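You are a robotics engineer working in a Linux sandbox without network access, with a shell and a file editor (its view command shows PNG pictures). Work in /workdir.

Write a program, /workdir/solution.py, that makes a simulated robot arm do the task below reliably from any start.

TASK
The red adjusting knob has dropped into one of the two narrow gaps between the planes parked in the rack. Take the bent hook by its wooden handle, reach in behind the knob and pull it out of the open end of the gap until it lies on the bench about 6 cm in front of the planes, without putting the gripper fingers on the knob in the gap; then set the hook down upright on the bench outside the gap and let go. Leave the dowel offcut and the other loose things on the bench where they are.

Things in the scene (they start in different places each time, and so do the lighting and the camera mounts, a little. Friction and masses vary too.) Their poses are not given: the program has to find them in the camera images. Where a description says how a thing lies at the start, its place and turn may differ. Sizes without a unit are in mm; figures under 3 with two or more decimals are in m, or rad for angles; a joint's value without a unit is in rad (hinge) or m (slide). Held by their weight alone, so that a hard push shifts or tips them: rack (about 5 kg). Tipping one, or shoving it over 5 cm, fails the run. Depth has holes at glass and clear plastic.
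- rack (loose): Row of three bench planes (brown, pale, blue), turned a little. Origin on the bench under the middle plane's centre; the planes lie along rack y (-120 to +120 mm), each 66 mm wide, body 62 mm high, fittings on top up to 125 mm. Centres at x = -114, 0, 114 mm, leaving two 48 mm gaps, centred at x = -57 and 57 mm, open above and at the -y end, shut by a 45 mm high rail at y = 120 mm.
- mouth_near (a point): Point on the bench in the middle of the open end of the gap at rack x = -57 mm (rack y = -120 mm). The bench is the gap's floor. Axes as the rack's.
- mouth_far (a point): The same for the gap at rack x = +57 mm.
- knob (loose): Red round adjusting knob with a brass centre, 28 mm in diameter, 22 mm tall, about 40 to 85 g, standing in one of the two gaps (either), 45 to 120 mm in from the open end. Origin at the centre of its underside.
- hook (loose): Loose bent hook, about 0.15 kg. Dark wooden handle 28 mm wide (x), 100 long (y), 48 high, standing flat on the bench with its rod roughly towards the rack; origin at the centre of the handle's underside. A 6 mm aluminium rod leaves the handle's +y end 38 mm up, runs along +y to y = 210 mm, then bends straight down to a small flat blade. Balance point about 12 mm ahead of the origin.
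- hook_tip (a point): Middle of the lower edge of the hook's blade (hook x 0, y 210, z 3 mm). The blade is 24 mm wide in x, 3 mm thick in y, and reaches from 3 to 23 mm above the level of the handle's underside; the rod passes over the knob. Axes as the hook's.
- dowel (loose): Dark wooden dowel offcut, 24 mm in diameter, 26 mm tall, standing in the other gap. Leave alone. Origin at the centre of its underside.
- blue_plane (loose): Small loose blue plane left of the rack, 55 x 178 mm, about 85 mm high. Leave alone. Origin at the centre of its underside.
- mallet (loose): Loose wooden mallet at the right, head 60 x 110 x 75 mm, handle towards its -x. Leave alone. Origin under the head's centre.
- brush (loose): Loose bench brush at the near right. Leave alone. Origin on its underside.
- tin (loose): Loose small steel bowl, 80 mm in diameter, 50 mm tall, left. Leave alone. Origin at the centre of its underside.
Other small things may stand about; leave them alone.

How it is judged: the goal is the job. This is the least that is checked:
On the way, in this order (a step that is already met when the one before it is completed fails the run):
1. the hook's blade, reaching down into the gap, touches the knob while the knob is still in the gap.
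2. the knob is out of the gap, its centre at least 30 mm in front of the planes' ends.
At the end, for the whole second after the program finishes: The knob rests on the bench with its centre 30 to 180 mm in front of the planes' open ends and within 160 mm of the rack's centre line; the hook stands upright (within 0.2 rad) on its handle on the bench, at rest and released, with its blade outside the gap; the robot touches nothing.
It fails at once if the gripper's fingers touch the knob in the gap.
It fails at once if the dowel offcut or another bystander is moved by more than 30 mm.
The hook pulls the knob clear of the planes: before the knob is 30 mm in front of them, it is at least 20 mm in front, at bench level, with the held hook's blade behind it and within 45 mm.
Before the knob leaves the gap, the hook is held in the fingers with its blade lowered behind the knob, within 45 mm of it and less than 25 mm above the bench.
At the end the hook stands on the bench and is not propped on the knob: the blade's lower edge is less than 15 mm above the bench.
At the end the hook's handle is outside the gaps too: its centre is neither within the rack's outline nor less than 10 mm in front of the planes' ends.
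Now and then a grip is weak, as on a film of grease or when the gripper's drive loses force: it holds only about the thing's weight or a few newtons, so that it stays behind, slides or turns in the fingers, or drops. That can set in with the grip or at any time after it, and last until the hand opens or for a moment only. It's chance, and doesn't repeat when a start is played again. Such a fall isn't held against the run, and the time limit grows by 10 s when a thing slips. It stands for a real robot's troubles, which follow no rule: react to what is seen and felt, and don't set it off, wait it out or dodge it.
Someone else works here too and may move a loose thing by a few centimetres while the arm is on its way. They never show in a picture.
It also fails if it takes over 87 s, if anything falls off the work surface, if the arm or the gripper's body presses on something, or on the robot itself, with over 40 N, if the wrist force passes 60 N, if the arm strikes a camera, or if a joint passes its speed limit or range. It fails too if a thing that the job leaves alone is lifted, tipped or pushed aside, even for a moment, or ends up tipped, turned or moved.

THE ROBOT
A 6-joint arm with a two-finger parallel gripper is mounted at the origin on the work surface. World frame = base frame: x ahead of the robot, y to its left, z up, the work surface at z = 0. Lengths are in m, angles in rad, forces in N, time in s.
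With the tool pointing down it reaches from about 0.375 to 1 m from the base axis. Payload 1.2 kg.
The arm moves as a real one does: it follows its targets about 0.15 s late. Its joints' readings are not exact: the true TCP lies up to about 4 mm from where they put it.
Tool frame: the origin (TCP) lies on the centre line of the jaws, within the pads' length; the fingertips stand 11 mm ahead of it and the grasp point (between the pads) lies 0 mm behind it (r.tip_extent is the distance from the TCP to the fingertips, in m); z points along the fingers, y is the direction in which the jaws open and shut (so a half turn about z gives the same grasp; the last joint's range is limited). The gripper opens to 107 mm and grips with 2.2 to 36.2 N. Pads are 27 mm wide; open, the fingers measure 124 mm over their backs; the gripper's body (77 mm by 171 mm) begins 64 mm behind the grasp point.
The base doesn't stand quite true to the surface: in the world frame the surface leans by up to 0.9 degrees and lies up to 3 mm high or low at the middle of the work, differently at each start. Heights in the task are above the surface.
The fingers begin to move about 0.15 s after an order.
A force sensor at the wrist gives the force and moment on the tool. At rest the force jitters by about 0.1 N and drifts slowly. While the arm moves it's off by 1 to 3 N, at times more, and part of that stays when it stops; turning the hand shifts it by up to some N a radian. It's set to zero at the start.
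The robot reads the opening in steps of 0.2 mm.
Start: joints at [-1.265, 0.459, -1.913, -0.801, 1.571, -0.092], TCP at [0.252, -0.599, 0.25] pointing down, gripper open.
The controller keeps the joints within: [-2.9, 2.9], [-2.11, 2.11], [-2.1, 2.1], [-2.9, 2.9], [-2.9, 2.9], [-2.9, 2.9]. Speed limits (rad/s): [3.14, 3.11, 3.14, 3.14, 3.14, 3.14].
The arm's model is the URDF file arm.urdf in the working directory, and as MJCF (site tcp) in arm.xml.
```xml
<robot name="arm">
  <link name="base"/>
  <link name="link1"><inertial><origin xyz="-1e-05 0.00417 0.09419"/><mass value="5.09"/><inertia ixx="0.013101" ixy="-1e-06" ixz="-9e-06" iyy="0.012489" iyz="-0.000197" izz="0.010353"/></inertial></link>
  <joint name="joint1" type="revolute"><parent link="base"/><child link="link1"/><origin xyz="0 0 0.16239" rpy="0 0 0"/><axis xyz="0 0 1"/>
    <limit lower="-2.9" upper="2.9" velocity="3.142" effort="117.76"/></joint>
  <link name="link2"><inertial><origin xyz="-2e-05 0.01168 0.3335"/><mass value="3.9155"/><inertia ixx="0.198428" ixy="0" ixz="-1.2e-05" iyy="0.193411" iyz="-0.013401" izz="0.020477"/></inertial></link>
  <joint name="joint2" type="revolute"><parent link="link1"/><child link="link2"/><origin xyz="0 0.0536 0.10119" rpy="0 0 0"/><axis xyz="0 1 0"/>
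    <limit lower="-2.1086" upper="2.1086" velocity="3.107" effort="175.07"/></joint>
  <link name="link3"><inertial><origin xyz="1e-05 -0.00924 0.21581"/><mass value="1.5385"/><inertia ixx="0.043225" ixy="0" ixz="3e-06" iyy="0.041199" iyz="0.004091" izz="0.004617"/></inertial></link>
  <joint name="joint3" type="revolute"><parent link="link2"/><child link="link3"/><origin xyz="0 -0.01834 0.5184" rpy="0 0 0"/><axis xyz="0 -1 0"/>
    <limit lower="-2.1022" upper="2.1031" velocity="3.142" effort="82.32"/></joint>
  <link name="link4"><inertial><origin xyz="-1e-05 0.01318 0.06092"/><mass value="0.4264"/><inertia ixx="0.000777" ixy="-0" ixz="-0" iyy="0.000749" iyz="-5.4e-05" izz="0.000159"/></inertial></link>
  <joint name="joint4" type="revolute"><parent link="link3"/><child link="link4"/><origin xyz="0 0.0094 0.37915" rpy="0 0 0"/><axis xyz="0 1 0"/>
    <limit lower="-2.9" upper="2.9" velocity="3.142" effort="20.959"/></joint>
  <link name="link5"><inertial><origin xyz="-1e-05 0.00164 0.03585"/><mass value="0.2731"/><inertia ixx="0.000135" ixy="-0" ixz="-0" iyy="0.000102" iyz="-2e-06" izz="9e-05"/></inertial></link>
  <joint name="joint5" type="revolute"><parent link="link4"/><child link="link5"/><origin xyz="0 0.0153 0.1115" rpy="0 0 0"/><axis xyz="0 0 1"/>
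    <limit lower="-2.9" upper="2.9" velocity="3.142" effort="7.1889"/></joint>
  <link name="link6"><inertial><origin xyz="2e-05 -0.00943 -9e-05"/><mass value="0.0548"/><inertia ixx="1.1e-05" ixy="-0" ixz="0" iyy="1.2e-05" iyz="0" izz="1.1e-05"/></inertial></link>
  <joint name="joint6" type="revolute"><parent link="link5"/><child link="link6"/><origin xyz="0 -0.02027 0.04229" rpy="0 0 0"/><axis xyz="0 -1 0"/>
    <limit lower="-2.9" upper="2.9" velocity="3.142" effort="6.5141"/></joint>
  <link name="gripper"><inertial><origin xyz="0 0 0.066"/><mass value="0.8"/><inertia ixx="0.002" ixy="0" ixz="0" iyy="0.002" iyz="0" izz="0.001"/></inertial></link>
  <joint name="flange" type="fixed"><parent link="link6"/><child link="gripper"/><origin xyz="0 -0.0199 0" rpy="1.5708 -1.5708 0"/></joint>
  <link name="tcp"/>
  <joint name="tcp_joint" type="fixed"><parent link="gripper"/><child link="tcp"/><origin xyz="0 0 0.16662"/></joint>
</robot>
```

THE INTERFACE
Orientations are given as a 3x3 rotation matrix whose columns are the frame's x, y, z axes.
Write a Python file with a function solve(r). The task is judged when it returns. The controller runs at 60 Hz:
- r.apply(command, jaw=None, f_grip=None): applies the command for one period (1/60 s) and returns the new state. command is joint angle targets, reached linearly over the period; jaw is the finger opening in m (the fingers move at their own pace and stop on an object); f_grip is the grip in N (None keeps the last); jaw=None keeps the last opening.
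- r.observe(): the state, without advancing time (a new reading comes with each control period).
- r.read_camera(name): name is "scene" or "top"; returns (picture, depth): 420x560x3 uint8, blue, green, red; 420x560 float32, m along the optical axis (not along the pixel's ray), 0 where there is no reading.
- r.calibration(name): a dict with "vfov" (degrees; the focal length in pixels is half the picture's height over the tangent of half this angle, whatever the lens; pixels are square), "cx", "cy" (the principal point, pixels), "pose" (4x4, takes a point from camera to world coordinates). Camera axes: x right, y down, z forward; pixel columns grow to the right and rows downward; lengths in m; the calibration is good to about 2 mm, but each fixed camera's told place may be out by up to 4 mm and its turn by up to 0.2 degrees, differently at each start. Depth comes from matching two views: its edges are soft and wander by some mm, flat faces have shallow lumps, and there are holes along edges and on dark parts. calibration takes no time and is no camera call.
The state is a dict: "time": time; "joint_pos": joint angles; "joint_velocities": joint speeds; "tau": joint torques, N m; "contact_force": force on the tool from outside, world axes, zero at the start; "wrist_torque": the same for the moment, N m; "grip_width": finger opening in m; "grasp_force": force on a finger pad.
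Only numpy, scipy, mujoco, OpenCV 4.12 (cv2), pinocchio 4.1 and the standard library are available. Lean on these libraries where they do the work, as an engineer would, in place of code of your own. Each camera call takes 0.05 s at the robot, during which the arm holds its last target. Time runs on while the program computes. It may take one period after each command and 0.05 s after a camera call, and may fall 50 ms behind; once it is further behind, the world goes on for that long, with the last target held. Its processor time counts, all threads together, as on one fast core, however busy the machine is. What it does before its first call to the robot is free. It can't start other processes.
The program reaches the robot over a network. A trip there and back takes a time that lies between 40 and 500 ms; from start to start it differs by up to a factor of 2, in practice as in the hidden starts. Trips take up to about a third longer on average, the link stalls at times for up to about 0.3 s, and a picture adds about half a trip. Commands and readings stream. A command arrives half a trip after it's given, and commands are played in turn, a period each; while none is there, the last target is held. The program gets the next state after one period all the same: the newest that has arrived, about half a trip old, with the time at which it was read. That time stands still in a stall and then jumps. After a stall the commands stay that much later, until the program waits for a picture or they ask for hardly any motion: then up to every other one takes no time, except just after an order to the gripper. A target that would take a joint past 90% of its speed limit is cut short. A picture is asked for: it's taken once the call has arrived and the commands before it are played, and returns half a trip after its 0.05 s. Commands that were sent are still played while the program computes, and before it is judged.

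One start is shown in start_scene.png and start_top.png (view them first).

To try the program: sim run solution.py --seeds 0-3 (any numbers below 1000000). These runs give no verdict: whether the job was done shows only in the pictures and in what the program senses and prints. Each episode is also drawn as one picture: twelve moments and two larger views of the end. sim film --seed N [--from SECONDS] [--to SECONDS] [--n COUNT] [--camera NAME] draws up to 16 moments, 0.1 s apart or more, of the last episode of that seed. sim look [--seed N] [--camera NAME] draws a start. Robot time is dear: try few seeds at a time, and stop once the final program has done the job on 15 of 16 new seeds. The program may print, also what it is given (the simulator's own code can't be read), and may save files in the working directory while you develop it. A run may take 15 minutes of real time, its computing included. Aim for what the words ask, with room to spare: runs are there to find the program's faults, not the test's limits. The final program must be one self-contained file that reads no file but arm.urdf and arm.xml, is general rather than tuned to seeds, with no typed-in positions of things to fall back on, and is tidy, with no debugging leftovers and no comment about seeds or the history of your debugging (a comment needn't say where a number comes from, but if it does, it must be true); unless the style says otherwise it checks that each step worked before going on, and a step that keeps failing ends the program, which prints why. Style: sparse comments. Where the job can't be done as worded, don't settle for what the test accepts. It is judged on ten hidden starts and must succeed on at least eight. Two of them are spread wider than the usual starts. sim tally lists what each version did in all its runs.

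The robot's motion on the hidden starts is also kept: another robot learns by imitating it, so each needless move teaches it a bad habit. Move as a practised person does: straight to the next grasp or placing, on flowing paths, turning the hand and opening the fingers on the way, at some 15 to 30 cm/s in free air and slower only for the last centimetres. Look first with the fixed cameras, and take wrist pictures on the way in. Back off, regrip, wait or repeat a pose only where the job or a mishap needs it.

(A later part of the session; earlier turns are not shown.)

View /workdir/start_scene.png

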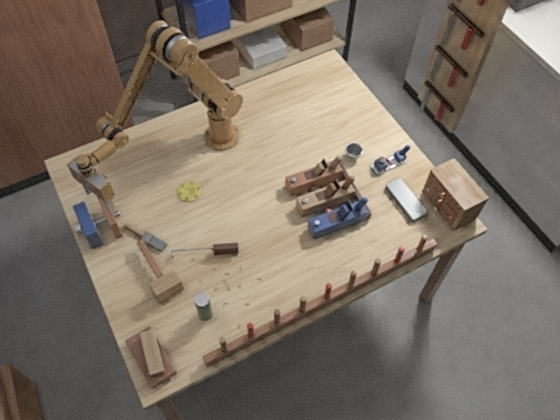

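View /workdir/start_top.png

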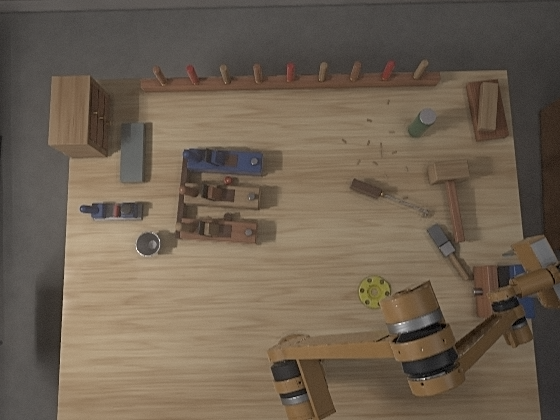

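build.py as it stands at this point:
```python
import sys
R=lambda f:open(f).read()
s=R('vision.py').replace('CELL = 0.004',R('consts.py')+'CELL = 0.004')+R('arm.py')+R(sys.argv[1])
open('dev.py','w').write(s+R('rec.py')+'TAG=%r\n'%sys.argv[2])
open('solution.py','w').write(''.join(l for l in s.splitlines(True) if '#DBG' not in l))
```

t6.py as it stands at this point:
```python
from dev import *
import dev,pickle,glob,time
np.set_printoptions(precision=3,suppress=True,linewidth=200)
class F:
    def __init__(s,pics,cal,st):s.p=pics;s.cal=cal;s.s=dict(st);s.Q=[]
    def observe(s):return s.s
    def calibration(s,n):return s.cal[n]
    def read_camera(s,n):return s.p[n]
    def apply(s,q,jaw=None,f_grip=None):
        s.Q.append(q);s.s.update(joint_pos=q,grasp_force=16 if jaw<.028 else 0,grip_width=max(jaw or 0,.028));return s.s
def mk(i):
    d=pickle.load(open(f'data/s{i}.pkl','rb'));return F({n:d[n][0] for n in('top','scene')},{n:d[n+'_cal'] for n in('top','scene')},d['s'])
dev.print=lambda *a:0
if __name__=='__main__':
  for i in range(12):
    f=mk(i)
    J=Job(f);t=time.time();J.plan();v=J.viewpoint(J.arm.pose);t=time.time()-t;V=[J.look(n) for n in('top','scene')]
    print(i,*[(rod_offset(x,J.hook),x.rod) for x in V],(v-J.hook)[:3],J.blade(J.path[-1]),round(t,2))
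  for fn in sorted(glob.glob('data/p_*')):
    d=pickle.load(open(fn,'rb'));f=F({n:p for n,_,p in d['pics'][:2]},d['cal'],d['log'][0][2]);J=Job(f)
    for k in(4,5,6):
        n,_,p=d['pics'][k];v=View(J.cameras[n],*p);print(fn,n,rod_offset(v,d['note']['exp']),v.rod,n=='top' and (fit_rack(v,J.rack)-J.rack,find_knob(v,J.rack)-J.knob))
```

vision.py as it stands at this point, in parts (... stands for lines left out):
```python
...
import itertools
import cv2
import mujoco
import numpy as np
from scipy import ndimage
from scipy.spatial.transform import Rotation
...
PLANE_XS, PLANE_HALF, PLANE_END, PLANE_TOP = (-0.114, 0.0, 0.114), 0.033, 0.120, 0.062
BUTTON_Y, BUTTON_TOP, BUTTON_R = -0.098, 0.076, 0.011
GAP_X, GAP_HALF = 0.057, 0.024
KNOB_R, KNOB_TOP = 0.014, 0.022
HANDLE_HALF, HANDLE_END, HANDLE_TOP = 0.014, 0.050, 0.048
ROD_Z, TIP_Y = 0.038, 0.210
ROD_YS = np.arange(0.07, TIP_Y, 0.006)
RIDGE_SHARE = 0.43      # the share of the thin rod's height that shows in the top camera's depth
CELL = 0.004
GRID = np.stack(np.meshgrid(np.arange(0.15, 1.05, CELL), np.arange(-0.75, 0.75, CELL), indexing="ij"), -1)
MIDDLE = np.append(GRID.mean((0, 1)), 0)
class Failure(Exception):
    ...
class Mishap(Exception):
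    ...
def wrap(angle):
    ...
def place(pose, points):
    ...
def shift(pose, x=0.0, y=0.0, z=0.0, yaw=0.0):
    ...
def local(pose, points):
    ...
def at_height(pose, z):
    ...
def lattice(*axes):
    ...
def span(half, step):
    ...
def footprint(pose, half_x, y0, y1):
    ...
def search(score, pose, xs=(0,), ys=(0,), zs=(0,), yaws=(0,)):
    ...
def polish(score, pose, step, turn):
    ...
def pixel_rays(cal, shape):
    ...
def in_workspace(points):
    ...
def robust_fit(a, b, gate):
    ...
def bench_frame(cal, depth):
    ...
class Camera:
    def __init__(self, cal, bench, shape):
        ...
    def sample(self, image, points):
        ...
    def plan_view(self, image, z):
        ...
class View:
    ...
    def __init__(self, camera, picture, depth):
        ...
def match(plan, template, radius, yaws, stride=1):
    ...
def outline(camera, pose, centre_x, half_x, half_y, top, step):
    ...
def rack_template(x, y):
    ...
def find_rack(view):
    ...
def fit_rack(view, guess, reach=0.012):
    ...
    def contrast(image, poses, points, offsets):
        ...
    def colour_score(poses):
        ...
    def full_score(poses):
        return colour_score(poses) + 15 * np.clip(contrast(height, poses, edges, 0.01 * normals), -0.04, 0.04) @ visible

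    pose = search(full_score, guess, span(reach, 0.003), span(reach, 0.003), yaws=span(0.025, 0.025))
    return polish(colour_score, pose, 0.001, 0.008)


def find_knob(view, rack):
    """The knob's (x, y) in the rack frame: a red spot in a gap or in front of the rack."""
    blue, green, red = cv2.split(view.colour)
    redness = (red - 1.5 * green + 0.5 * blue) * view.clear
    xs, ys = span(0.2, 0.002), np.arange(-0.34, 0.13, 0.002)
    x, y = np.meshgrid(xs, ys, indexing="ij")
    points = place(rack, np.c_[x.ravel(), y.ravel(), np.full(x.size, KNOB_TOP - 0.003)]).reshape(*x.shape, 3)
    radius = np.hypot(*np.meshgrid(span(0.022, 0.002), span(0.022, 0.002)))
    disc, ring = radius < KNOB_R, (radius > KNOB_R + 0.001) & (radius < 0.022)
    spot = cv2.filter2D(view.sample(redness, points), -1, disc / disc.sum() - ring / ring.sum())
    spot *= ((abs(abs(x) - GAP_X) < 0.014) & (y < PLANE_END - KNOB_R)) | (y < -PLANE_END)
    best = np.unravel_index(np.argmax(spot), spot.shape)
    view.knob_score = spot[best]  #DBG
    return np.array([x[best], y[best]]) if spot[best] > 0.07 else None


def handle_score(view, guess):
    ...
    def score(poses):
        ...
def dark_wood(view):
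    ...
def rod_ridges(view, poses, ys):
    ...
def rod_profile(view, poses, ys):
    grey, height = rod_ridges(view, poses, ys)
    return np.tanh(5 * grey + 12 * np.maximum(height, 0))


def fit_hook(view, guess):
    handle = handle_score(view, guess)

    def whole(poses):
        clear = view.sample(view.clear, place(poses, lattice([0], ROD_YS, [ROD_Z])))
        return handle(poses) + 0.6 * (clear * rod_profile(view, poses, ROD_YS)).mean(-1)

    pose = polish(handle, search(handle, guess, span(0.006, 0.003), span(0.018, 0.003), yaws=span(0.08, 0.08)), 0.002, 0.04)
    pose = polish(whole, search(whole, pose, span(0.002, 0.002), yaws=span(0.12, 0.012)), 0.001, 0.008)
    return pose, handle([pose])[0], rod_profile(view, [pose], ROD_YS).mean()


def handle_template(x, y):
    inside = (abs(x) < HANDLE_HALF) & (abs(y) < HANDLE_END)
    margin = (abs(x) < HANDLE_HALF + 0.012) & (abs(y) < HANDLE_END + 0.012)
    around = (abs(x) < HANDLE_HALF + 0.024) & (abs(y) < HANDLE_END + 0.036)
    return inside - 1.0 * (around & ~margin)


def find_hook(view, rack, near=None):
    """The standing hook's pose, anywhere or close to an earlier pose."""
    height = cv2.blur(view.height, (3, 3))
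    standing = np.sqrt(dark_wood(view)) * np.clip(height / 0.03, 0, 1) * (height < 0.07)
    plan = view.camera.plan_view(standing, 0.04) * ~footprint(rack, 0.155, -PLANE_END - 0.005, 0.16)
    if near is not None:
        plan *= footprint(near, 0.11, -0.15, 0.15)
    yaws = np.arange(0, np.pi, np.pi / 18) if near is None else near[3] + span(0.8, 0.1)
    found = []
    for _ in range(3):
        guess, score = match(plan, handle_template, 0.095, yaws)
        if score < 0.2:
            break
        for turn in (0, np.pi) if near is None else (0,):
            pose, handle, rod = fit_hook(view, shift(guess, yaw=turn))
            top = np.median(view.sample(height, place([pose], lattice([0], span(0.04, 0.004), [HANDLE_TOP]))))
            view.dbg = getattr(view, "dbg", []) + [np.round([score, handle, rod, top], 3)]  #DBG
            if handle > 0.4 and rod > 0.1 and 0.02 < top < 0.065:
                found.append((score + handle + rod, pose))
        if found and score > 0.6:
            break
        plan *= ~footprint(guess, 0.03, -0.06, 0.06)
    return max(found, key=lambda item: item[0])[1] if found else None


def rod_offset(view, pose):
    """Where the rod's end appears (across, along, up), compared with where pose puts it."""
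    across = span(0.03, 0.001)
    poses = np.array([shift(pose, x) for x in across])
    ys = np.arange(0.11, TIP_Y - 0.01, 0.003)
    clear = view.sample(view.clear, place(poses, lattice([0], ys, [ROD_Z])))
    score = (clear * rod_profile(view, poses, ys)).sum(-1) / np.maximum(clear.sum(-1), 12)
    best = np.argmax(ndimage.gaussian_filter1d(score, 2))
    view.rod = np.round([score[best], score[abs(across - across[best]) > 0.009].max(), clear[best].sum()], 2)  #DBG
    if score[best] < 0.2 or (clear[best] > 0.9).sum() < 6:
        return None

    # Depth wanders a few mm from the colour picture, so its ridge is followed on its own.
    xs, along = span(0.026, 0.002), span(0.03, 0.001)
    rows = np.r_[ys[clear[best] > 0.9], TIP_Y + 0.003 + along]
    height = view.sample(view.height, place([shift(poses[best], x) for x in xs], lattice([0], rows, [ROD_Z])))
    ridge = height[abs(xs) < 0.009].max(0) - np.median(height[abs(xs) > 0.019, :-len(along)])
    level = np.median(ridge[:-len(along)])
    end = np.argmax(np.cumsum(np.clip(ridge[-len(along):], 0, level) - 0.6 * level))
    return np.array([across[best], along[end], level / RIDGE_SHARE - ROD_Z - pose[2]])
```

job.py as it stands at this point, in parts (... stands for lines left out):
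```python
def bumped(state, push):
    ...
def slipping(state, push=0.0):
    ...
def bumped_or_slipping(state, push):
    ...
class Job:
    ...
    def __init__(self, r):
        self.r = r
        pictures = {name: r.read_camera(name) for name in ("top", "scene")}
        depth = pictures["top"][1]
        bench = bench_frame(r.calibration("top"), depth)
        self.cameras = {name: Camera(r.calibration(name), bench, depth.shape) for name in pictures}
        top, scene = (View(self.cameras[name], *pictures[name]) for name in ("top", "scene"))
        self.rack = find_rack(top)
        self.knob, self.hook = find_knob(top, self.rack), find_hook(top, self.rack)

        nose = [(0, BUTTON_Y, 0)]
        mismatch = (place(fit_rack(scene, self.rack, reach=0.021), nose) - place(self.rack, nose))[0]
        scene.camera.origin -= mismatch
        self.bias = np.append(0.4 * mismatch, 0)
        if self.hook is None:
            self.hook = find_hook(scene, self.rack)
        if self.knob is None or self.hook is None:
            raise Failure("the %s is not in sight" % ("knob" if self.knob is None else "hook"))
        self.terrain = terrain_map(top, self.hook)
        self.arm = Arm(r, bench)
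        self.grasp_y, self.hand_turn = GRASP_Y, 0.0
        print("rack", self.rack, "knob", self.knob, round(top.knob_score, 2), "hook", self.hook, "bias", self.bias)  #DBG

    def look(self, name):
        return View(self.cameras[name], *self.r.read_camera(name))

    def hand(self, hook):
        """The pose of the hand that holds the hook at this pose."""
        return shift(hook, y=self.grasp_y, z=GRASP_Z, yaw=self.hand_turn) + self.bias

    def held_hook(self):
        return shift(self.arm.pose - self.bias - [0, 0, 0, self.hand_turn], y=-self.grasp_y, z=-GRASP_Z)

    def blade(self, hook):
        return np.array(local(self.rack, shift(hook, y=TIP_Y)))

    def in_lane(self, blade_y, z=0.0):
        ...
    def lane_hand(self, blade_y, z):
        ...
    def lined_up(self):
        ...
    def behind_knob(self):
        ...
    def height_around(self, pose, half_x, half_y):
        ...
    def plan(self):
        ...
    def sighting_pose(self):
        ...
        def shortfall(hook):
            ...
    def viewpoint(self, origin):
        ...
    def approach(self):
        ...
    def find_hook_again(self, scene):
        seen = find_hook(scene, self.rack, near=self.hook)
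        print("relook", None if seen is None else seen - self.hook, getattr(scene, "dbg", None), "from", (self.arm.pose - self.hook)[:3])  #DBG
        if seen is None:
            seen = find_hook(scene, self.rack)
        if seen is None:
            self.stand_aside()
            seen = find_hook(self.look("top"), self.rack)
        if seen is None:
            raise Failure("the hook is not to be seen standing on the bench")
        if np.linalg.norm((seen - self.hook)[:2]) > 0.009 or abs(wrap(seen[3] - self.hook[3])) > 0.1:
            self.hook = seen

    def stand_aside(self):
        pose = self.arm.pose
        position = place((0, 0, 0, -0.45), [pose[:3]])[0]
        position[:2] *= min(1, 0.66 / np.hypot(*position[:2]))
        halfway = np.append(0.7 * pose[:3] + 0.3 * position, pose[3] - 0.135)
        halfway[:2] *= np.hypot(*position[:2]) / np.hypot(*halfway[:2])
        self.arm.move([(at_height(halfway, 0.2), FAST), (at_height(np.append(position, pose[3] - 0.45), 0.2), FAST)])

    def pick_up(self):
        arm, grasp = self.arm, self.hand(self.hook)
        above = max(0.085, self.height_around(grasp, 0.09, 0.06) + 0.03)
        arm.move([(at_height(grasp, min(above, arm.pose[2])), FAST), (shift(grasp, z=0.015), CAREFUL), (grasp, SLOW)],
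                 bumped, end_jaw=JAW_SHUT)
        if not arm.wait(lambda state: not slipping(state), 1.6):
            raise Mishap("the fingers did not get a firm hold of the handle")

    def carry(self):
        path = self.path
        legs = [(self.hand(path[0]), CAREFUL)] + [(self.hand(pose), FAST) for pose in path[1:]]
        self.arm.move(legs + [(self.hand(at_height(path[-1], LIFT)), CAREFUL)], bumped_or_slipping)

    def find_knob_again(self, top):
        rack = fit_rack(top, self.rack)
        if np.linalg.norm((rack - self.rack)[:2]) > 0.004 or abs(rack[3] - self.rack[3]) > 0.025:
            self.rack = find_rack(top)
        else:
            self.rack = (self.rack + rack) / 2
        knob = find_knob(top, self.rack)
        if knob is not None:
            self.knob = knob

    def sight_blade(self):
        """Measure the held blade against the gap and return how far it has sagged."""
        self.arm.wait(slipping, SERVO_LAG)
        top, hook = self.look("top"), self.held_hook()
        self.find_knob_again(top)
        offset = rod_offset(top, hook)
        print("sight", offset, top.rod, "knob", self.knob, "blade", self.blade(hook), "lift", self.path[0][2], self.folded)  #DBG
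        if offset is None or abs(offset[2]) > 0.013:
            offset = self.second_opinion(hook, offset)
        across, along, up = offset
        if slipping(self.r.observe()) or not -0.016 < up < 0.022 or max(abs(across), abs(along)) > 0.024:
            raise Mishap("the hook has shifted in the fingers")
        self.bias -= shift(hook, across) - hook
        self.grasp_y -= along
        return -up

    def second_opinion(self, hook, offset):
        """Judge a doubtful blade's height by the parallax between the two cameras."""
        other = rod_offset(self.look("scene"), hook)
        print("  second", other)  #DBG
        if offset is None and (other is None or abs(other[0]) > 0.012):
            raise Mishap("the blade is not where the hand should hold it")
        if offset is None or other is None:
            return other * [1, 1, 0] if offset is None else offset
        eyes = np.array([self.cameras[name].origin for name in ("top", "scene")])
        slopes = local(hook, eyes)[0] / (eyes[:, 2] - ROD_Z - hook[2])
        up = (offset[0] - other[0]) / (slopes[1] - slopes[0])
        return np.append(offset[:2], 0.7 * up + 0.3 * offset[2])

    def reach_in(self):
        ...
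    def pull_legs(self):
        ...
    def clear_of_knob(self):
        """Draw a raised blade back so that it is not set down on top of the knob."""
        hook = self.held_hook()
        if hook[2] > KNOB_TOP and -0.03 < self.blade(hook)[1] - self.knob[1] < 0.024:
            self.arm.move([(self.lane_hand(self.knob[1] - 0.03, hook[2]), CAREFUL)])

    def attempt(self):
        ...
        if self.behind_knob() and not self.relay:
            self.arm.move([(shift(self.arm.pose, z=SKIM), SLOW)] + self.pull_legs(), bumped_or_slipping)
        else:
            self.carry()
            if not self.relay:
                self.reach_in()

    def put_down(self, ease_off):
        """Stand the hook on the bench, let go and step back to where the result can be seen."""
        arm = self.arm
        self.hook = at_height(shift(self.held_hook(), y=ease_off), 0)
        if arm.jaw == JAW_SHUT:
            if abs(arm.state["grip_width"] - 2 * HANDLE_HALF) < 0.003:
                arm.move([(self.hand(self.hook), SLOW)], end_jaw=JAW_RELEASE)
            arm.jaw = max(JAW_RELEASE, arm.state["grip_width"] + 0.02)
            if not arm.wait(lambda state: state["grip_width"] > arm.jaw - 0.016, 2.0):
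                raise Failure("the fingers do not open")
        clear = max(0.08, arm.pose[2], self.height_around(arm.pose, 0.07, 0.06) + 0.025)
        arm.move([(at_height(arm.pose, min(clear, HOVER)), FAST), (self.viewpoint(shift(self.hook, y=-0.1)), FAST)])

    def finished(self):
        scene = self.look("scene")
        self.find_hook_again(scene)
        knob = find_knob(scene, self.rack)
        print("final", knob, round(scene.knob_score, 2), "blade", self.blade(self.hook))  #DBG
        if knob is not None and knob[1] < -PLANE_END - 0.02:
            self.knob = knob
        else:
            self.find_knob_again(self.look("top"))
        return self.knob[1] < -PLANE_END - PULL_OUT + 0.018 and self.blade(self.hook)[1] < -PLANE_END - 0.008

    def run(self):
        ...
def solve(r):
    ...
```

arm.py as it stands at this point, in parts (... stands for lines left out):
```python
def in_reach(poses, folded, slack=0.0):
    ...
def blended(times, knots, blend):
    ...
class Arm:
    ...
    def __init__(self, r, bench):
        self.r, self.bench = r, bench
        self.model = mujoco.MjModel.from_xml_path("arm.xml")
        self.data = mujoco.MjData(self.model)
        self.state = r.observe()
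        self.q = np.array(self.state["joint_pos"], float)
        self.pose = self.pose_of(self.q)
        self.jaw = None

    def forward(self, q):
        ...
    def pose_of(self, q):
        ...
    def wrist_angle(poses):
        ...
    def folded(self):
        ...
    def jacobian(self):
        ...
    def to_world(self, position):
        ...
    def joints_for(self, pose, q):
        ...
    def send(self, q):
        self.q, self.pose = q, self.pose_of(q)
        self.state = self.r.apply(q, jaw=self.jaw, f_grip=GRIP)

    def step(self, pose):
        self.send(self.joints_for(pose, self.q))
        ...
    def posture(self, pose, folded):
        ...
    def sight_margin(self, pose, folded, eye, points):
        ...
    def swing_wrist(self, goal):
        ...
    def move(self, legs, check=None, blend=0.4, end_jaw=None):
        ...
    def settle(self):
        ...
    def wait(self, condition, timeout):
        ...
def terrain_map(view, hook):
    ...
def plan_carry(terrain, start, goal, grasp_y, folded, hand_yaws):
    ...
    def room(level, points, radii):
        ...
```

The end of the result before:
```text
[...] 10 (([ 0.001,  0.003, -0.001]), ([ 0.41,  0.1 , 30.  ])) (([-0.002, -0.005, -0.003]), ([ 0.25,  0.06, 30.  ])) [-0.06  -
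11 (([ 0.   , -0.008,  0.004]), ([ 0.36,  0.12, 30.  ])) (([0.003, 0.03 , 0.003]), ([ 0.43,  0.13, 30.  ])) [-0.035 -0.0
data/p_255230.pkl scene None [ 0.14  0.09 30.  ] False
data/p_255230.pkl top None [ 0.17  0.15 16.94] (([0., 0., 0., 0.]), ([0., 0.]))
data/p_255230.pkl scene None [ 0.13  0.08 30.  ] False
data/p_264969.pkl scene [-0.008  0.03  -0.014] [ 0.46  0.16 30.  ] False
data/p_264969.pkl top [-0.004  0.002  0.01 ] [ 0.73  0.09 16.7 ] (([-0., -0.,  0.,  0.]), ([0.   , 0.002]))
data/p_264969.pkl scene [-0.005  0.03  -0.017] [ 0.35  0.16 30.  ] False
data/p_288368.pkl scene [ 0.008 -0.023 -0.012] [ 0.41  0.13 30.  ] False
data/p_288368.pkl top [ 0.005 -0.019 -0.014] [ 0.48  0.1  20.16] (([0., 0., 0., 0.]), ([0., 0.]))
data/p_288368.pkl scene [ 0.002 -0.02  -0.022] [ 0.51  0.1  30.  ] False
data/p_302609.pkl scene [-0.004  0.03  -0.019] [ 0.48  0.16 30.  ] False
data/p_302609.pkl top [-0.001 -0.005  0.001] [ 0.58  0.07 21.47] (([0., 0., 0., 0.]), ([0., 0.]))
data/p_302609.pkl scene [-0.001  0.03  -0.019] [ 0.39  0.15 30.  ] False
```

```bash
cd /workdir; python3 - <<'E'
s=open('vision.py').read()
s=s.replace("np.median(height[abs(xs) > 0.019, :-len(along)])","np.median(height[abs(xs) > 0.017], axis=0)")
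open('vision.py','w').write(s)
s=open('job.py').read()
s=s.replace("abs(offset[2]) > 0.013","not -0.012 < offset[2] < 0.02").replace("other * [1, 1, 0]","other * [1, 0, 0]")
open('job.py','w').write(s)
E
python3 build.py job.py a; python3 t6.py | sed 's/array//g;s/, dtype=float32//g' | grep -v 'l scene'| cut -c1-50; sim run dev.py --seeds 0-3
```

```text
0 (([ 0.   , -0.004,  0.002]), ([ 0.88,  0.1 , 30.
1 (([0.   , 0.006, 0.001]), ([ 0.47,  0.15, 30.  ]
2 (([ 0.001, -0.008,  0.007]), ([ 0.42,  0.14, 30.
3 (([ 0.001, -0.002,  0.011]), ([ 0.53,  0.12, 30.
4 (([0.   , 0.001, 0.004]), ([ 0.64,  0.13, 30.  ]
5 (([0.   , 0.001, 0.007]), ([ 0.59,  0.09, 30.  ]
6 (([ 0.   , -0.006,  0.008]), ([ 0.7 ,  0.13, 30.
7 (([ 0.   , -0.007,  0.002]), ([ 0.5 ,  0.08, 30.
8 (([ 0.   , -0.005,  0.005]), ([ 0.55,  0.13, 30.
9 (([ 0.   , -0.001,  0.008]), ([ 0.55,  0.09, 30.
10 (([ 0.001,  0.003, -0.001]), ([ 0.41,  0.1 , 30
11 (([ 0.   , -0.009,  0.005]), ([ 0.36,  0.12, 30
data/p_255230.pkl top None [ 0.17  0.15 16.94] (([
data/p_264969.pkl top [-0.004  0.001  0.009] [ 0.7
data/p_288368.pkl top [ 0.005 -0.019 -0.013] [ 0.4
data/p_302609.pkl top [-0.001 -0.005  0.001] [ 0.5
seed 0: stopped at 10.15 s: the force at the wrist passed 60 N (10.15 s, 0.81 s of it while the program computed)
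  peaks (forces smoothed over 0.04 s; joint_speed as a share of its limit): {'wrist_N': 60.94, 'joint_speed': 0.55}
  printed:
    rack [ 0.5536  0.1562  0.     -0.152 ] knob [ 0.056 -0.01 ] 0.22 hook [ 0.4685 -0.2612  0.      1.6273] bias [-0.0049  0.0017  0.      0.    ]
    relook None [array([ 0.838,  0.826, -0.042,  0.042])] from [-0.0529 -0.0188  0.11  ]
    relook [-0.0002 -0.0001  0.      0.012 ] [array([0.757, 0.745, 0.12 , 0.046])] from [-0.0452  0.0897  0.11  ]
seed 1: ran (16.44 s, 0.49 s of it while the program computed)
  peaks (forces smoothed over 0.04 s; joint_speed as a share of its limit): {'wrist_N': 4.31, 'joint_speed': 0.5}
  printed:
    rack [0.4274 0.3083 0.     0.137 ] knob [ 0.056 -0.076] 0.21 hook [ 0.4302 -0.273   0.      5.5171] bias [ 0.0023 -0.0025  0.      0.    ]
    relook [0.0055 0.0005 0.     0.046 ] [array([0.867, 0.84 , 0.168, 0.04 ])] from [-0.0521 -0.0767  0.11  ]
    sight [-0.001  0.008  0.014] [ 0.84  0.04 12.28] knob [ 0.056 -0.076] blade [ 0.0559 -0.2549] lift 0.031 True
    relook [ 0.0014 -0.0065  0.      0.008 ] [array([0.876, 0.803, 0.568, 0.028])] from [-0.0767 -0.0424  0.11  ]
    final [ 0.07  -0.188] 0.19 blade [ 0.0563 -0.1555]
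    Done: the knob lies 68 mm in front of the planes.
    rec 268341
seed 2: ran (15.94 s, 0.47 s of it while the program computed)
  peaks (forces smoothed over 0.04 s; joint_speed as a share of its limit): {'wrist_N': 4.61, 'joint_speed': 0.5}; upsets: ['hook was moved 19 mm at 4.1 s']
  printed:
    rack [ 0.5307  0.2248  0.     -0.119 ] knob [ 0.054 -0.03 ] 0.22 hook [ 0.5999 -0.2648  0.      0.054 ] bias [-0.0016  0.0028  0.      0.    ]
    relook [ 0.0194 -0.0096  0.     -0.01  ] [array([0.872, 0.91 , 0.149, 0.035])] from [-0.082  -0.0492  0.11  ]
    sight [ 0.004   0.005  -0.0045] [ 0.32  0.18 18.41] knob [ 0.054 -0.03 ] blade [ 0.0549 -0.165 ] lift 0.031 True
    relook [ 0.0001 -0.0052  0.      0.024 ] [array([0.879, 0.899, 0.211, 0.04 ])] from [-0.0852 -0.0337  0.11  ]
    final [ 0.068 -0.19 ] 0.17 blade [ 0.0549 -0.1555]
    Done: the knob lies 70 mm in front of the planes.
    rec 255230
seed 3: ran (16.56 s, 0.48 s of it while the program computed)
  peaks (forces smoothed over 0.04 s; joint_speed as a share of its limit): {'wrist_N': 4.3, 'joint_speed': 0.49}; upsets: ['hook was moved 25 mm at 3.7 s']
  printed:
    rack [0.4848 0.189  0.     0.021 ] knob [ 0.06 -0.07] 0.23 hook [ 0.5055 -0.0753  0.      2.4675] bias [ 0.0012 -0.002   0.      0.    ]
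    relook [-0.0164  0.0217  0.      0.062 ] [array([0.867, 0.775, 0.129, 0.036])] from [-0.0438 -0.1082  0.11  ]
    sight [ 0.005  -0.011   0.0064] [ 0.65  0.21 17.28] knob [ 0.06 -0.07] blade [ 0.0589 -0.1649] lift 0.031 True
    relook [-0.0057  0.0072  0.     -0.032 ] [array([0.838, 0.795, 0.51 , 0.039])] from [-0.0842 -0.0231  0.11  ]
    final [ 0.062 -0.176] 0.15 blade [ 0.0603 -0.1482]
    Done: the knob lies 56 mm in front of the planes.
    rec 249960
seed 0 drawn, picture: /workdir/pics/film_25_0.png
seed 1 drawn, picture: /workdir/pics/film_25_1.png
seed 2 drawn, picture: /workdir/pics/film_25_2.png
seed 3 drawn, picture: /workdir/pics/film_25_3.png
4 run
```

View /workdir/pics/film_25_0.png

View /workdir/pics/film_25_2.png

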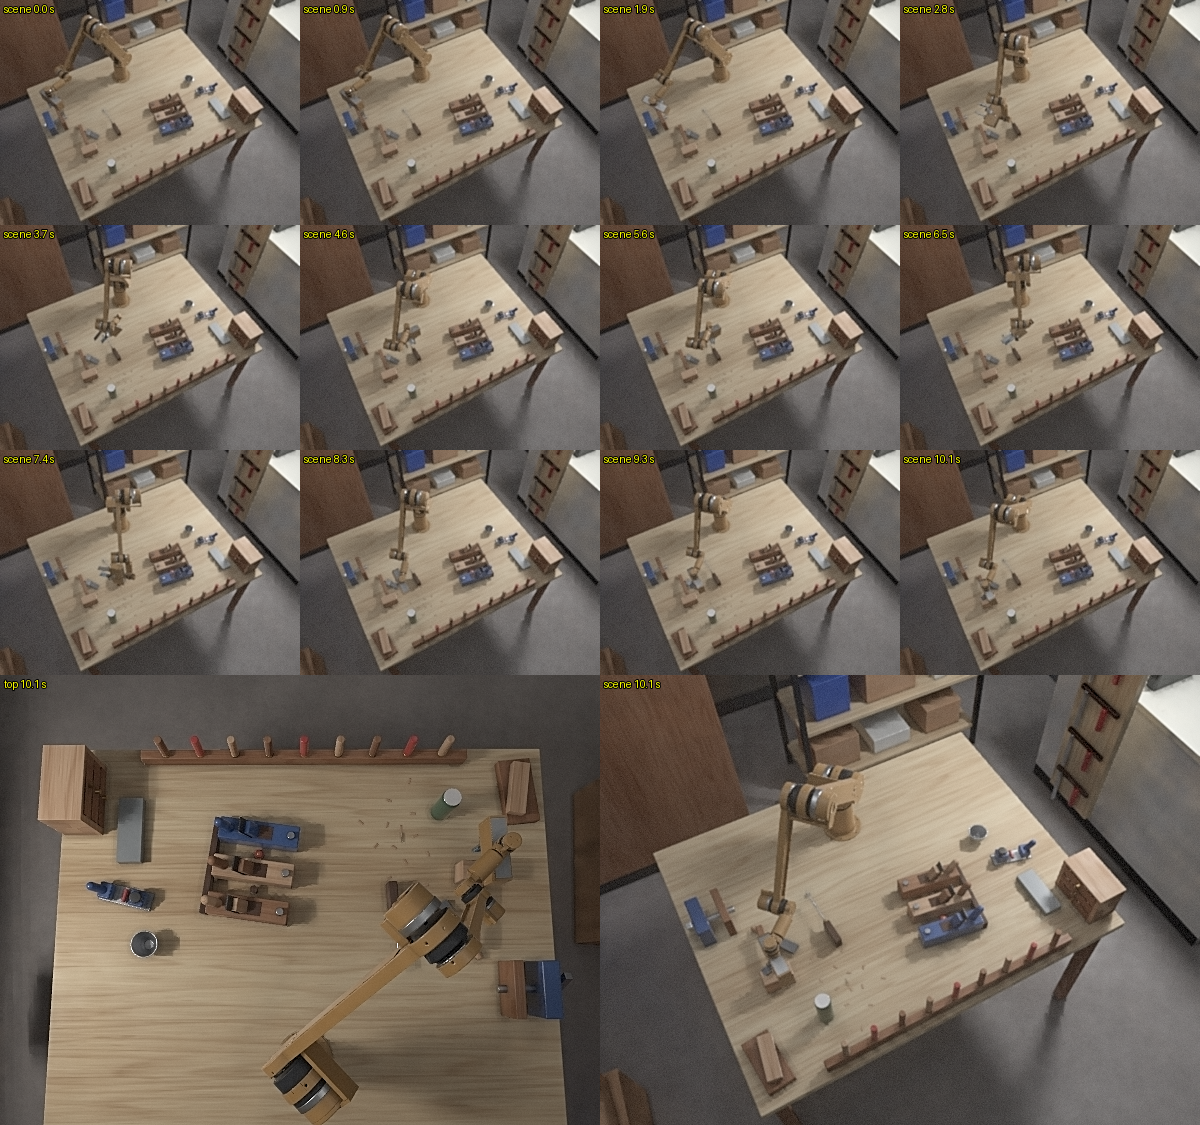

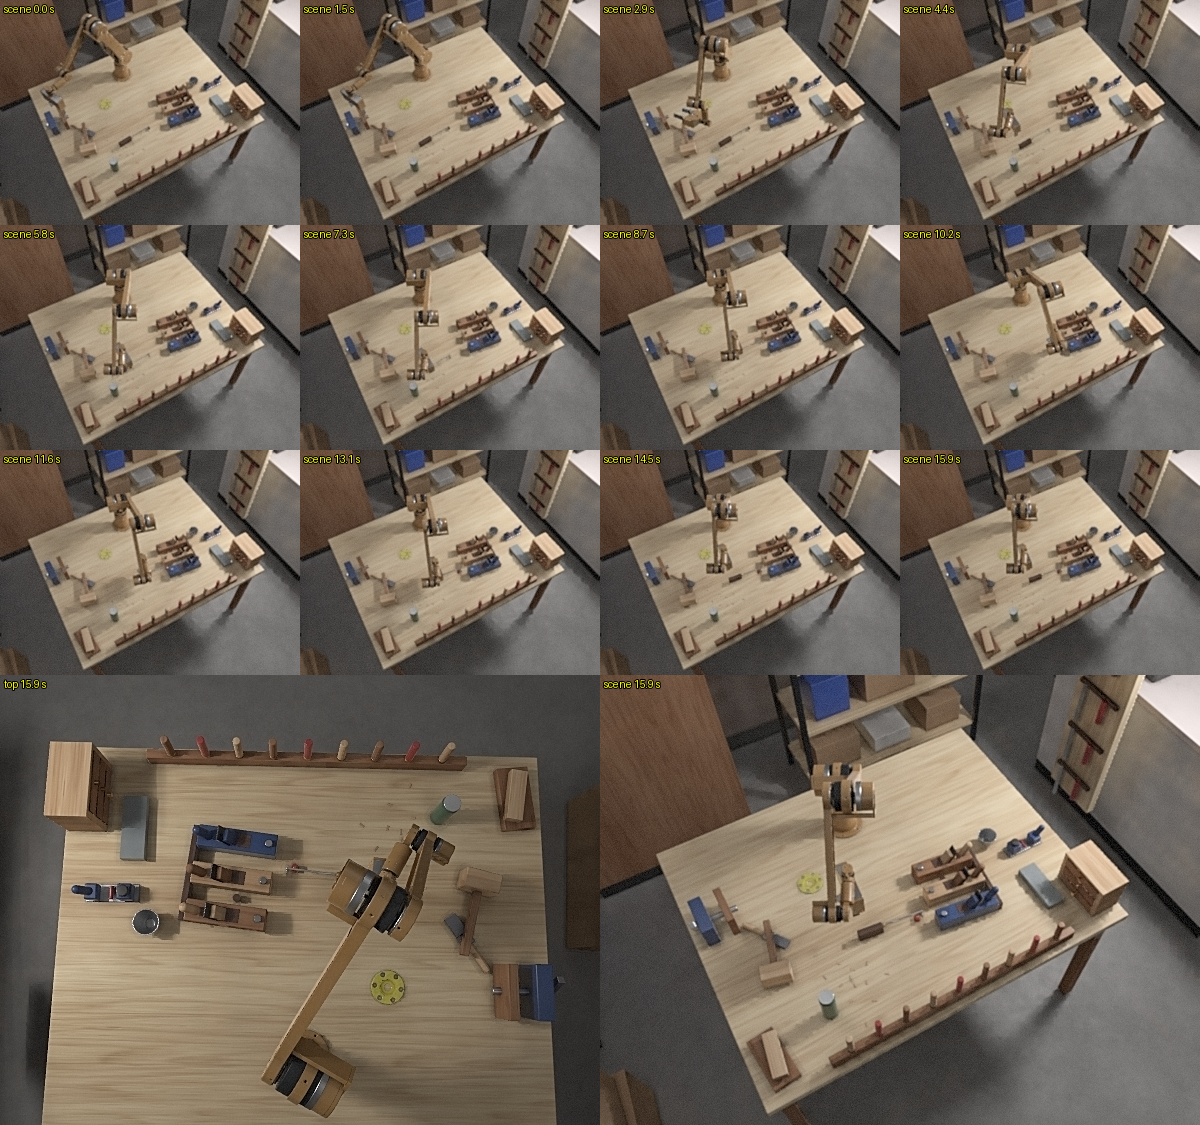

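```bash
cd /workdir; python3 - <<'E'
s=open('vision.py').read()
a=s.index('def find_hook');b=s.index('def rod_offset')
s=s[:a]+'''def handle_map(view, rack):
    height = cv2.blur(view.height, (3, 3))
    standing = np.sqrt(dark_wood(view)) * np.clip(height / 0.03, 0, 1) * (height < 0.07)
    return view.camera.plan_view(standing, 0.04) * ~footprint(rack, 0.155, -PLANE_END - 0.005, 0.16)


def find_hook(view, rack):
    """Search the whole bench for an upright dark handle with a rod at one end."""
    plan, found = handle_map(view, rack), []
    for _ in range(4):
        guess, score = match(plan, handle_template, 0.095, np.arange(0, np.pi, np.pi / 18))
        for turn in (0, np.pi):
            pose, handle, rod = fit_hook(view, shift(guess, yaw=turn))
            top = np.median(view.sample(view.height, place([pose], lattice([0], span(0.04, 0.004), [HANDLE_TOP]))))
            view.dbg = getattr(view, "dbg", []) + [np.round([score, handle, rod, top], 3)]  #DBG
            if score > 0.45 and handle > 0.5 and rod > 0.2 and 0.037 < top < 0.06:
                found.append((score + handle + rod, pose))
        if found and score > 0.7:
            break
        plan *= ~footprint(guess, 0.03, -0.06, 0.06)
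    return max(found, key=lambda item: item[0])[1] if found else None


def follow_hook(view, rack, terrain, near):
    """Find the handle close to an earlier pose, where nothing else is known to stand."""
    plan = handle_map(view, rack) * footprint(near, 0.1, -0.16, 0.16) * (ndimage.maximum_filter(terrain, 3) < 0.03)
    guess, score = match(plan, handle_template, 0.095, near[3] + span(0.9, 0.1))
    view.dbg = [score]  #DBG
    if score < 0.5:
        return None
    pose, handle, _ = fit_hook(view, guess)
    view.dbg = np.round([score, handle, _], 2)  #DBG
    return pose if handle > 0.45 else None


'''+s[b:]
s=s.replace('''    def whole(poses):
        clear = view.sample(view.clear, place(poses, lattice([0], ROD_YS, [ROD_Z])))
        return handle(poses) + 0.6 * (clear * rod_profile(view, poses, ROD_YS)).mean(-1)
''','''    def rod(poses):
        clear = view.sample(view.clear, place(poses, lattice([0], ROD_YS, [ROD_Z])))
        return (clear * rod_profile(view, poses, ROD_YS)).sum(-1) / np.maximum(clear.sum(-1), len(ROD_YS) / 2)

    def whole(poses):
        return handle(poses) + 0.6 * rod(poses)
''').replace("rod_profile(view, [pose], ROD_YS).mean()","rod([pose])[0]")
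s=s.replace("def find_knob(view, rack):","def find_knob(view, rack, hook):")
s=s.replace("    points = place(rack, np.c_[x.ravel(), y.ravel(), np.full(x.size, KNOB_TOP - 0.003)]).reshape(*x.shape, 3)","    z = np.where(y < -PLANE_END, KNOB_TOP / 2, KNOB_TOP - 0.003)\n    points = place(rack, np.c_[x.ravel(), y.ravel(), z.ravel()]).reshape(*x.shape, 3)")
s=s.replace("    best = np.unravel_index(np.argmax(spot)","    across, along = local(hook, points)\n    spot *= (abs(across) > 0.035) | (abs(along) > HANDLE_END + 0.02)\n    best = np.unravel_index(np.argmax(spot)")
s=s.replace("view.knob_score = spot[best]  #DBG","view.knob_score = spot[best]; view.knob2 = (spot * (np.hypot(x - x[best], y - y[best]) > 0.025)).max(), spot[y < -0.14].max()  #DBG")
open('vision.py','w').write(s)
s=open('job.py').read()
s=s.replace('''        self.knob, self.hook = find_knob(top, self.rack), find_hook(top, self.rack)
''','''        self.hook = find_hook(top, self.rack)
        if self.hook is None:
            self.hook = find_hook(self.look("top"), self.rack)
        if self.hook is None:
            raise Failure("the hook is not in sight")
        self.knob = find_knob(top, self.rack, self.hook)
        if self.knob is None:
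            raise Failure("the knob is not in sight")
''')
a=s.index('        if self.hook is None:\n            self.hook = find_hook(scene');b=s.index('        self.terrain =')
s=s[:a]+s[b:]
s=s.replace("find_hook(scene, self.rack, near=self.hook)","follow_hook(scene, self.rack, self.terrain, self.hook)")
s=s.replace("        if seen is None:\n            seen = find_hook(scene, self.rack)\n","")
s=s.replace("find_knob(top, self.rack)","find_knob(top, self.rack, self.held_hook() if self.arm.jaw == JAW_SHUT else self.hook)").replace("find_knob(scene, self.rack)","find_knob(scene, self.rack, self.hook)")
s=s.replace("find_knob(top, self.rack, self.held_hook() if self.arm.jaw == JAW_SHUT else self.hook)","find_knob(top, self.rack, hook)").replace("def find_knob_again(self, top)","def find_knob_again(self, top, hook)").replace("self.find_knob_again(top)","self.find_knob_again(top, hook)").replace('self.find_knob_again(self.look("top"))','self.find_knob_again(self.look("top"), self.hook)')
s=s.replace('''    def held_hook(self):
        return shift(self.arm.pose - self.bias''','''    def hook_in(self, hand):
        return shift(hand - self.bias''').replace("self.held_hook()","self.hook_in(self.arm.pose)")
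a=s.index('    def put_down');b=s.index('    def finished')
s=s[:a]+'''    def put_down(self, ease_off):
        """Stand the hook on the bench, let go and step back to where the result can be seen."""
        arm = self.arm
        if arm.jaw == JAW_SHUT:
            if abs(arm.state["grip_width"] - 2 * HANDLE_HALF) < 0.003:
                self.hook = at_height(shift(self.hook_in(arm.pose), y=ease_off), 0)
                arm.move([(self.hand(self.hook), SLOW)], end_jaw=JAW_RELEASE)
            else:
                self.hook = at_height(self.hook_in(arm.last_hold), 0)
            arm.jaw = max(JAW_RELEASE, arm.state["grip_width"] + 0.02)
            if not arm.wait(lambda state: state["grip_width"] > arm.jaw - 0.019, 2.0):
                raise Failure("the fingers do not open")
        arm.move([(at_height(arm.pose, max(0.08, arm.pose[2] + 0.02)), FAST),
                  (self.viewpoint(shift(self.hook, y=-0.1)), FAST)])

'''+s[b:]
a=s.index('    def stand_aside');b=s.index('    def pick_up')
s=s[:a]+'''    def stand_aside(self):
        """Rise and swing round the base until the top camera sees the bench."""
        pose = at_height(self.arm.pose, SWING_Z)
        pose[:2] *= min(1, REACH[False][0] / np.hypot(*pose[:2]))
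        turns = np.linspace(0, self.home_bearing - np.arctan2(pose[1], pose[0]), 10)
        self.arm.move([(np.append(place((0, 0, 0, turn), [pose[:3]])[0], pose[3] + turn), FAST) for turn in turns])

'''+s[b:]
s=s.replace("        self.grasp_y, self.hand_turn =","        self.home_bearing = np.arctan2(self.arm.pose[1], self.arm.pose[0])\n        self.grasp_y, self.hand_turn =")
open('job.py','w').write(s)
s=open('arm.py').read()
s=s.replace("        self.pose = self.pose_of(self.q)\n        self.jaw","        self.pose = self.last_hold = self.pose_of(self.q)\n        self.jaw")
s=s.replace("f_grip=GRIP)\n","f_grip=GRIP)\n        if self.state[\"grip_width\"] > 2 * HANDLE_HALF - 0.002:\n            self.last_hold = self.pose_of(self.state[\"joint_pos\"])\n")
open('arm.py','w').write(s)
E
python3 build.py job.py b
cat > t8.py <<'E'
from t6 import *
for i in range(12):
    J=Job(mk(i));V=[J.look(n) for n in('top','scene')]
    for v in V:find_knob(v,J.rack,J.hook)
    h=follow_hook(V[1],J.rack,J.terrain,shift(J.hook,.03,.02,0,.3))
    print(i,[np.r_[v.knob_score,v.knob2] for v in V],h-J.hook,V[1].dbg)
for fn in sorted(glob.glob('data/a_*')):
    d=pickle.load(open(fn,'rb'));J=Job(F({n:p for n,_,p in d['pics'][:2]},d['cal'],d['log'][0][2]))
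    n,_,p=d['pics'][-1];v=View(J.cameras[n],*p);print(fn,find_knob(v,J.rack,J.in_lane(-.155)),v.knob_score,v.knob2)
E
python3 t8.py;  sim run dev.py --seeds 0; sim run dev.py --seeds 5-8
```

```text
0 [array([0.218, 0.034, 0.009], dtype=float32), array([0.048, 0.02 , 0.005], dtype=float32)] [ 0.002 -0.001  0.    -0.028] [0.8  0.81 0.32]
1 [array([0.212, 0.031, 0.005], dtype=float32), array([0.128, 0.046, 0.004], dtype=float32)] [0.004 0.002 0.    0.04 ] [0.88 0.85 0.15]
2 [array([0.218, 0.049, 0.006], dtype=float32), array([0.079, 0.065, 0.004], dtype=float32)] [0.003 0.    0.    0.076] [0.86 0.85 0.23]
3 [array([0.232, 0.045, 0.007], dtype=float32), array([0.091, 0.041, 0.009], dtype=float32)] [-0.003 -0.001  0.     0.05 ] [0.89 0.79 0.17]
4 [array([0.239, 0.046, 0.012], dtype=float32), array([0.094, 0.027, 0.011], dtype=float32)] [ 0.002 -0.002  0.    -0.004] [0.84 0.78 0.51]
5 [array([0.187, 0.049, 0.006], dtype=float32), array([0.156, 0.1  , 0.006], dtype=float32)] [ 0.004  0.002  0.    -0.008] [0.93 0.93 0.22]
6 [array([0.126, 0.023, 0.006], dtype=float32), array([0.033, 0.027, 0.007], dtype=float32)] [ 0.004 -0.003  0.    -0.024] [0.88 0.74 0.66]
7 [array([0.239, 0.056, 0.007], dtype=float32), array([0.088, 0.029, 0.006], dtype=float32)] [ 0.    -0.002  0.    -0.016] [0.84 0.83 0.38]
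8 [array([0.231, 0.08 , 0.006], dtype=float32), array([0.044, 0.024, 0.005], dtype=float32)] [-0.005  0.007  0.     0.026] [0.84 0.74 0.24]
9 [array([0.172, 0.074, 0.007], dtype=float32), array([0.166, 0.064, 0.011], dtype=float32)] [ 0.007 -0.004  0.     0.004] [0.85 0.91 0.45]
10 [array([0.162, 0.031, 0.007], dtype=float32), array([0.056, 0.032, 0.006], dtype=float32)] [0.003 0.001 0.    0.032] [0.92 0.76 0.24]
11 [array([0.202, 0.033, 0.006], dtype=float32), array([0.081, 0.075, 0.005], dtype=float32)] [-0.002  0.003  0.    -0.028] [0.83 0.82 0.45]
data/a_249960.pkl [ 0.058 -0.174] 0.1488795 (np.float32(0.061706573), np.float32(0.1488795))
data/a_255230.pkl [ 0.064 -0.188] 0.16756614 (np.float32(0.09344361), np.float32(0.16756614))
data/a_268341.pkl [ 0.066 -0.186] 0.19372855 (np.float32(0.03723311), np.float32(0.19372855))
seed 0: ran (16.05 s, 0.44 s of it while the program computed)
  peaks (forces smoothed over 0.04 s; joint_speed as a share of its limit): {'wrist_N': 5.36, 'joint_speed': 0.52}
  printed:
    rack [ 0.5536  0.1562  0.     -0.152 ] knob [ 0.056 -0.01 ] 0.22 hook [ 0.4685 -0.2612  0.      1.6273] bias [-0.0049  0.0017  0.      0.    ]
    relook [ 0.0032 -0.003   0.     -0.032 ] [0.79 0.82 0.1 ] from [-0.0529 -0.0188  0.11  ]
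    sight [-0.004   0.002  -0.0022] [ 0.68  0.09 17.53] knob [ 0.056 -0.008] blade [ 0.0562 -0.1649] lift 0.031 True
    relook [ 0.0014 -0.0023  0.      0.018 ] [0.9  0.81 0.37] from [-0.08  -0.033  0.11 ]
    final [ 0.066 -0.18 ] 0.12 blade [ 0.0563 -0.1555]
    Done: the knob lies 60 mm in front of the planes.
    rec 264969
seed 0 drawn, picture: /workdir/pics/film_26_0.png
1 run
seed 5: ran (15.89 s, 0.47 s of it while the program computed)
  peaks (forces smoothed over 0.04 s; joint_speed as a share of its limit): {'wrist_N': 5.61, 'joint_speed': 0.5}
  printed:
    rack [ 0.5553  0.2552  0.     -0.073 ] knob [-0.062 -0.052] 0.19 hook [ 0.6171 -0.1873  0.      1.6473] bias [-0.0006 -0.0025  0.      0.    ]
    relook [ 0.0059  0.0014  0.     -0.05  ] [0.94 0.91 0.09] from [-0.0685 -0.0431  0.11  ]
    sight [-0.003  -0.011  -0.0061] [ 0.41  0.1  20.41] knob [-0.062 -0.052] blade [-0.0607 -0.1648] lift 0.031 True
    relook [0.002  0.0039 0.     0.02  ] [0.91 0.88 0.42] from [-0.0763 -0.0438  0.11  ]
    final [-0.062 -0.176] 0.17 blade [-0.0605 -0.1555]
    Done: the knob lies 56 mm in front of the planes.
    rec 258881
seed 6: ran (16.22 s, 0.47 s of it while the program computed)
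  peaks (forces smoothed over 0.04 s; joint_speed as a share of its limit): {'wrist_N': 7.51, 'joint_speed': 0.52}
  printed:
    rack [ 0.5239  0.2136  0.     -0.033 ] knob [-0.05 -0.03] 0.13 hook [ 0.668  -0.1722  0.      1.8379] bias [0.0014 0.0002 0.     0.    ]
    relook [ 0.0072 -0.0015  0.     -0.064 ] [0.84 0.75 0.29] from [-0.0663 -0.082   0.11  ]
    sight [-0.001  -0.009   0.0075] [ 0.69  0.13 20.16] knob [-0.05 -0.03] blade [-0.0521 -0.165 ] lift 0.031 True
    relook [0.0054 0.0047 0.     0.048 ] [0.87 0.68 0.45] from [-0.077  -0.0429  0.11  ]
    final [-0.04  -0.176] 0.12 blade [-0.0521 -0.1555]
    Done: the knob lies 56 mm in front of the planes.
    rec 302609
seed 7: ran (25.22 s, 0.53 s of it while the program computed)
  peaks (forces smoothed over 0.04 s; joint_speed as a share of its limit): {'wrist_N': 5.48, 'joint_speed': 0.49}
  printed:
    rack [ 0.4676  0.3068  0.     -0.081 ] knob [ 0.058 -0.046] 0.24 hook [ 0.4228 -0.2078  0.      3.7132] bias [-0.0008  0.0021  0.      0.    ]
    relook [ 0.0004 -0.0014  0.     -0.018 ] [0.9  0.85 0.42] from [-0.0365 -0.0847  0.11  ]
    Starting over: the grip on the handle is not firm
      at 7.7667 4.653239473700523 0.027875
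    relook [-0.0019 -0.0023  0.      0.002 ] [0.85 0.85 0.41] from [-0.0765  0.0553  0.11  ]
    final [ 0.046 -0.042] 0.09 blade [ 0.1244 -0.6834]
    sight [0.     0.001  0.0094] [ 0.5   0.2  12.34] knob [ 0.058 -0.046] blade [ 0.0577 -0.205 ] lift 0.031 True
    relook [-0.0023  0.0002  0.      0.032 ] [0.89 0.8  0.37] from [-0.0802 -0.031   0.11  ]
    final [ 0.06 -0.18] 0.15 blade [ 0.0577 -0.1555]
    Done: the knob lies 60 mm in front of the planes.
    rec 236348
seed 8: ran (19.27 s, 0.51 s of it while the program computed)
  peaks (forces smoothed over 0.04 s; joint_speed as a share of its limit): {'wrist_N': 4.18, 'joint_speed': 0.55}; upsets: ['hook was moved 16 mm at 4.7 s']
  printed:
    rack [0.5837 0.2242 0.     0.085 ] knob [-0.054 -0.05 ] 0.23 hook [ 0.5283 -0.002   0.      3.3621] bias [ 0.0045 -0.0018  0.      0.    ]
    relook [ 0.0034  0.0185  0.     -0.004 ] [0.75 0.7  0.28] from [-0.0538 -0.0896  0.11  ]
    sight [ 0.004   0.005  -0.0189] [ 0.47  0.07 21.6 ] knob [-0.054 -0.05 ] blade [-0.055 -0.165] lift 0.031 True
      second [ 0.      0.02   -0.0215]
    relook [ 0.0005 -0.0042  0.      0.03  ] [0.84 0.83 0.43] from [-0.0598 -0.0792  0.11  ]
    final [-0.048 -0.188] 0.13 blade [-0.0549 -0.1555]
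    Done: the knob lies 68 mm in front of the planes.
    rec 288368
seed 5 drawn, picture: /workdir/pics/film_30_5.png
seed 6 drawn, picture: /workdir/pics/film_30_6.png
seed 7 drawn, picture: /workdir/pics/film_30_7.png
seed 8 drawn, picture: /workdir/pics/film_30_8.png
4 run
```

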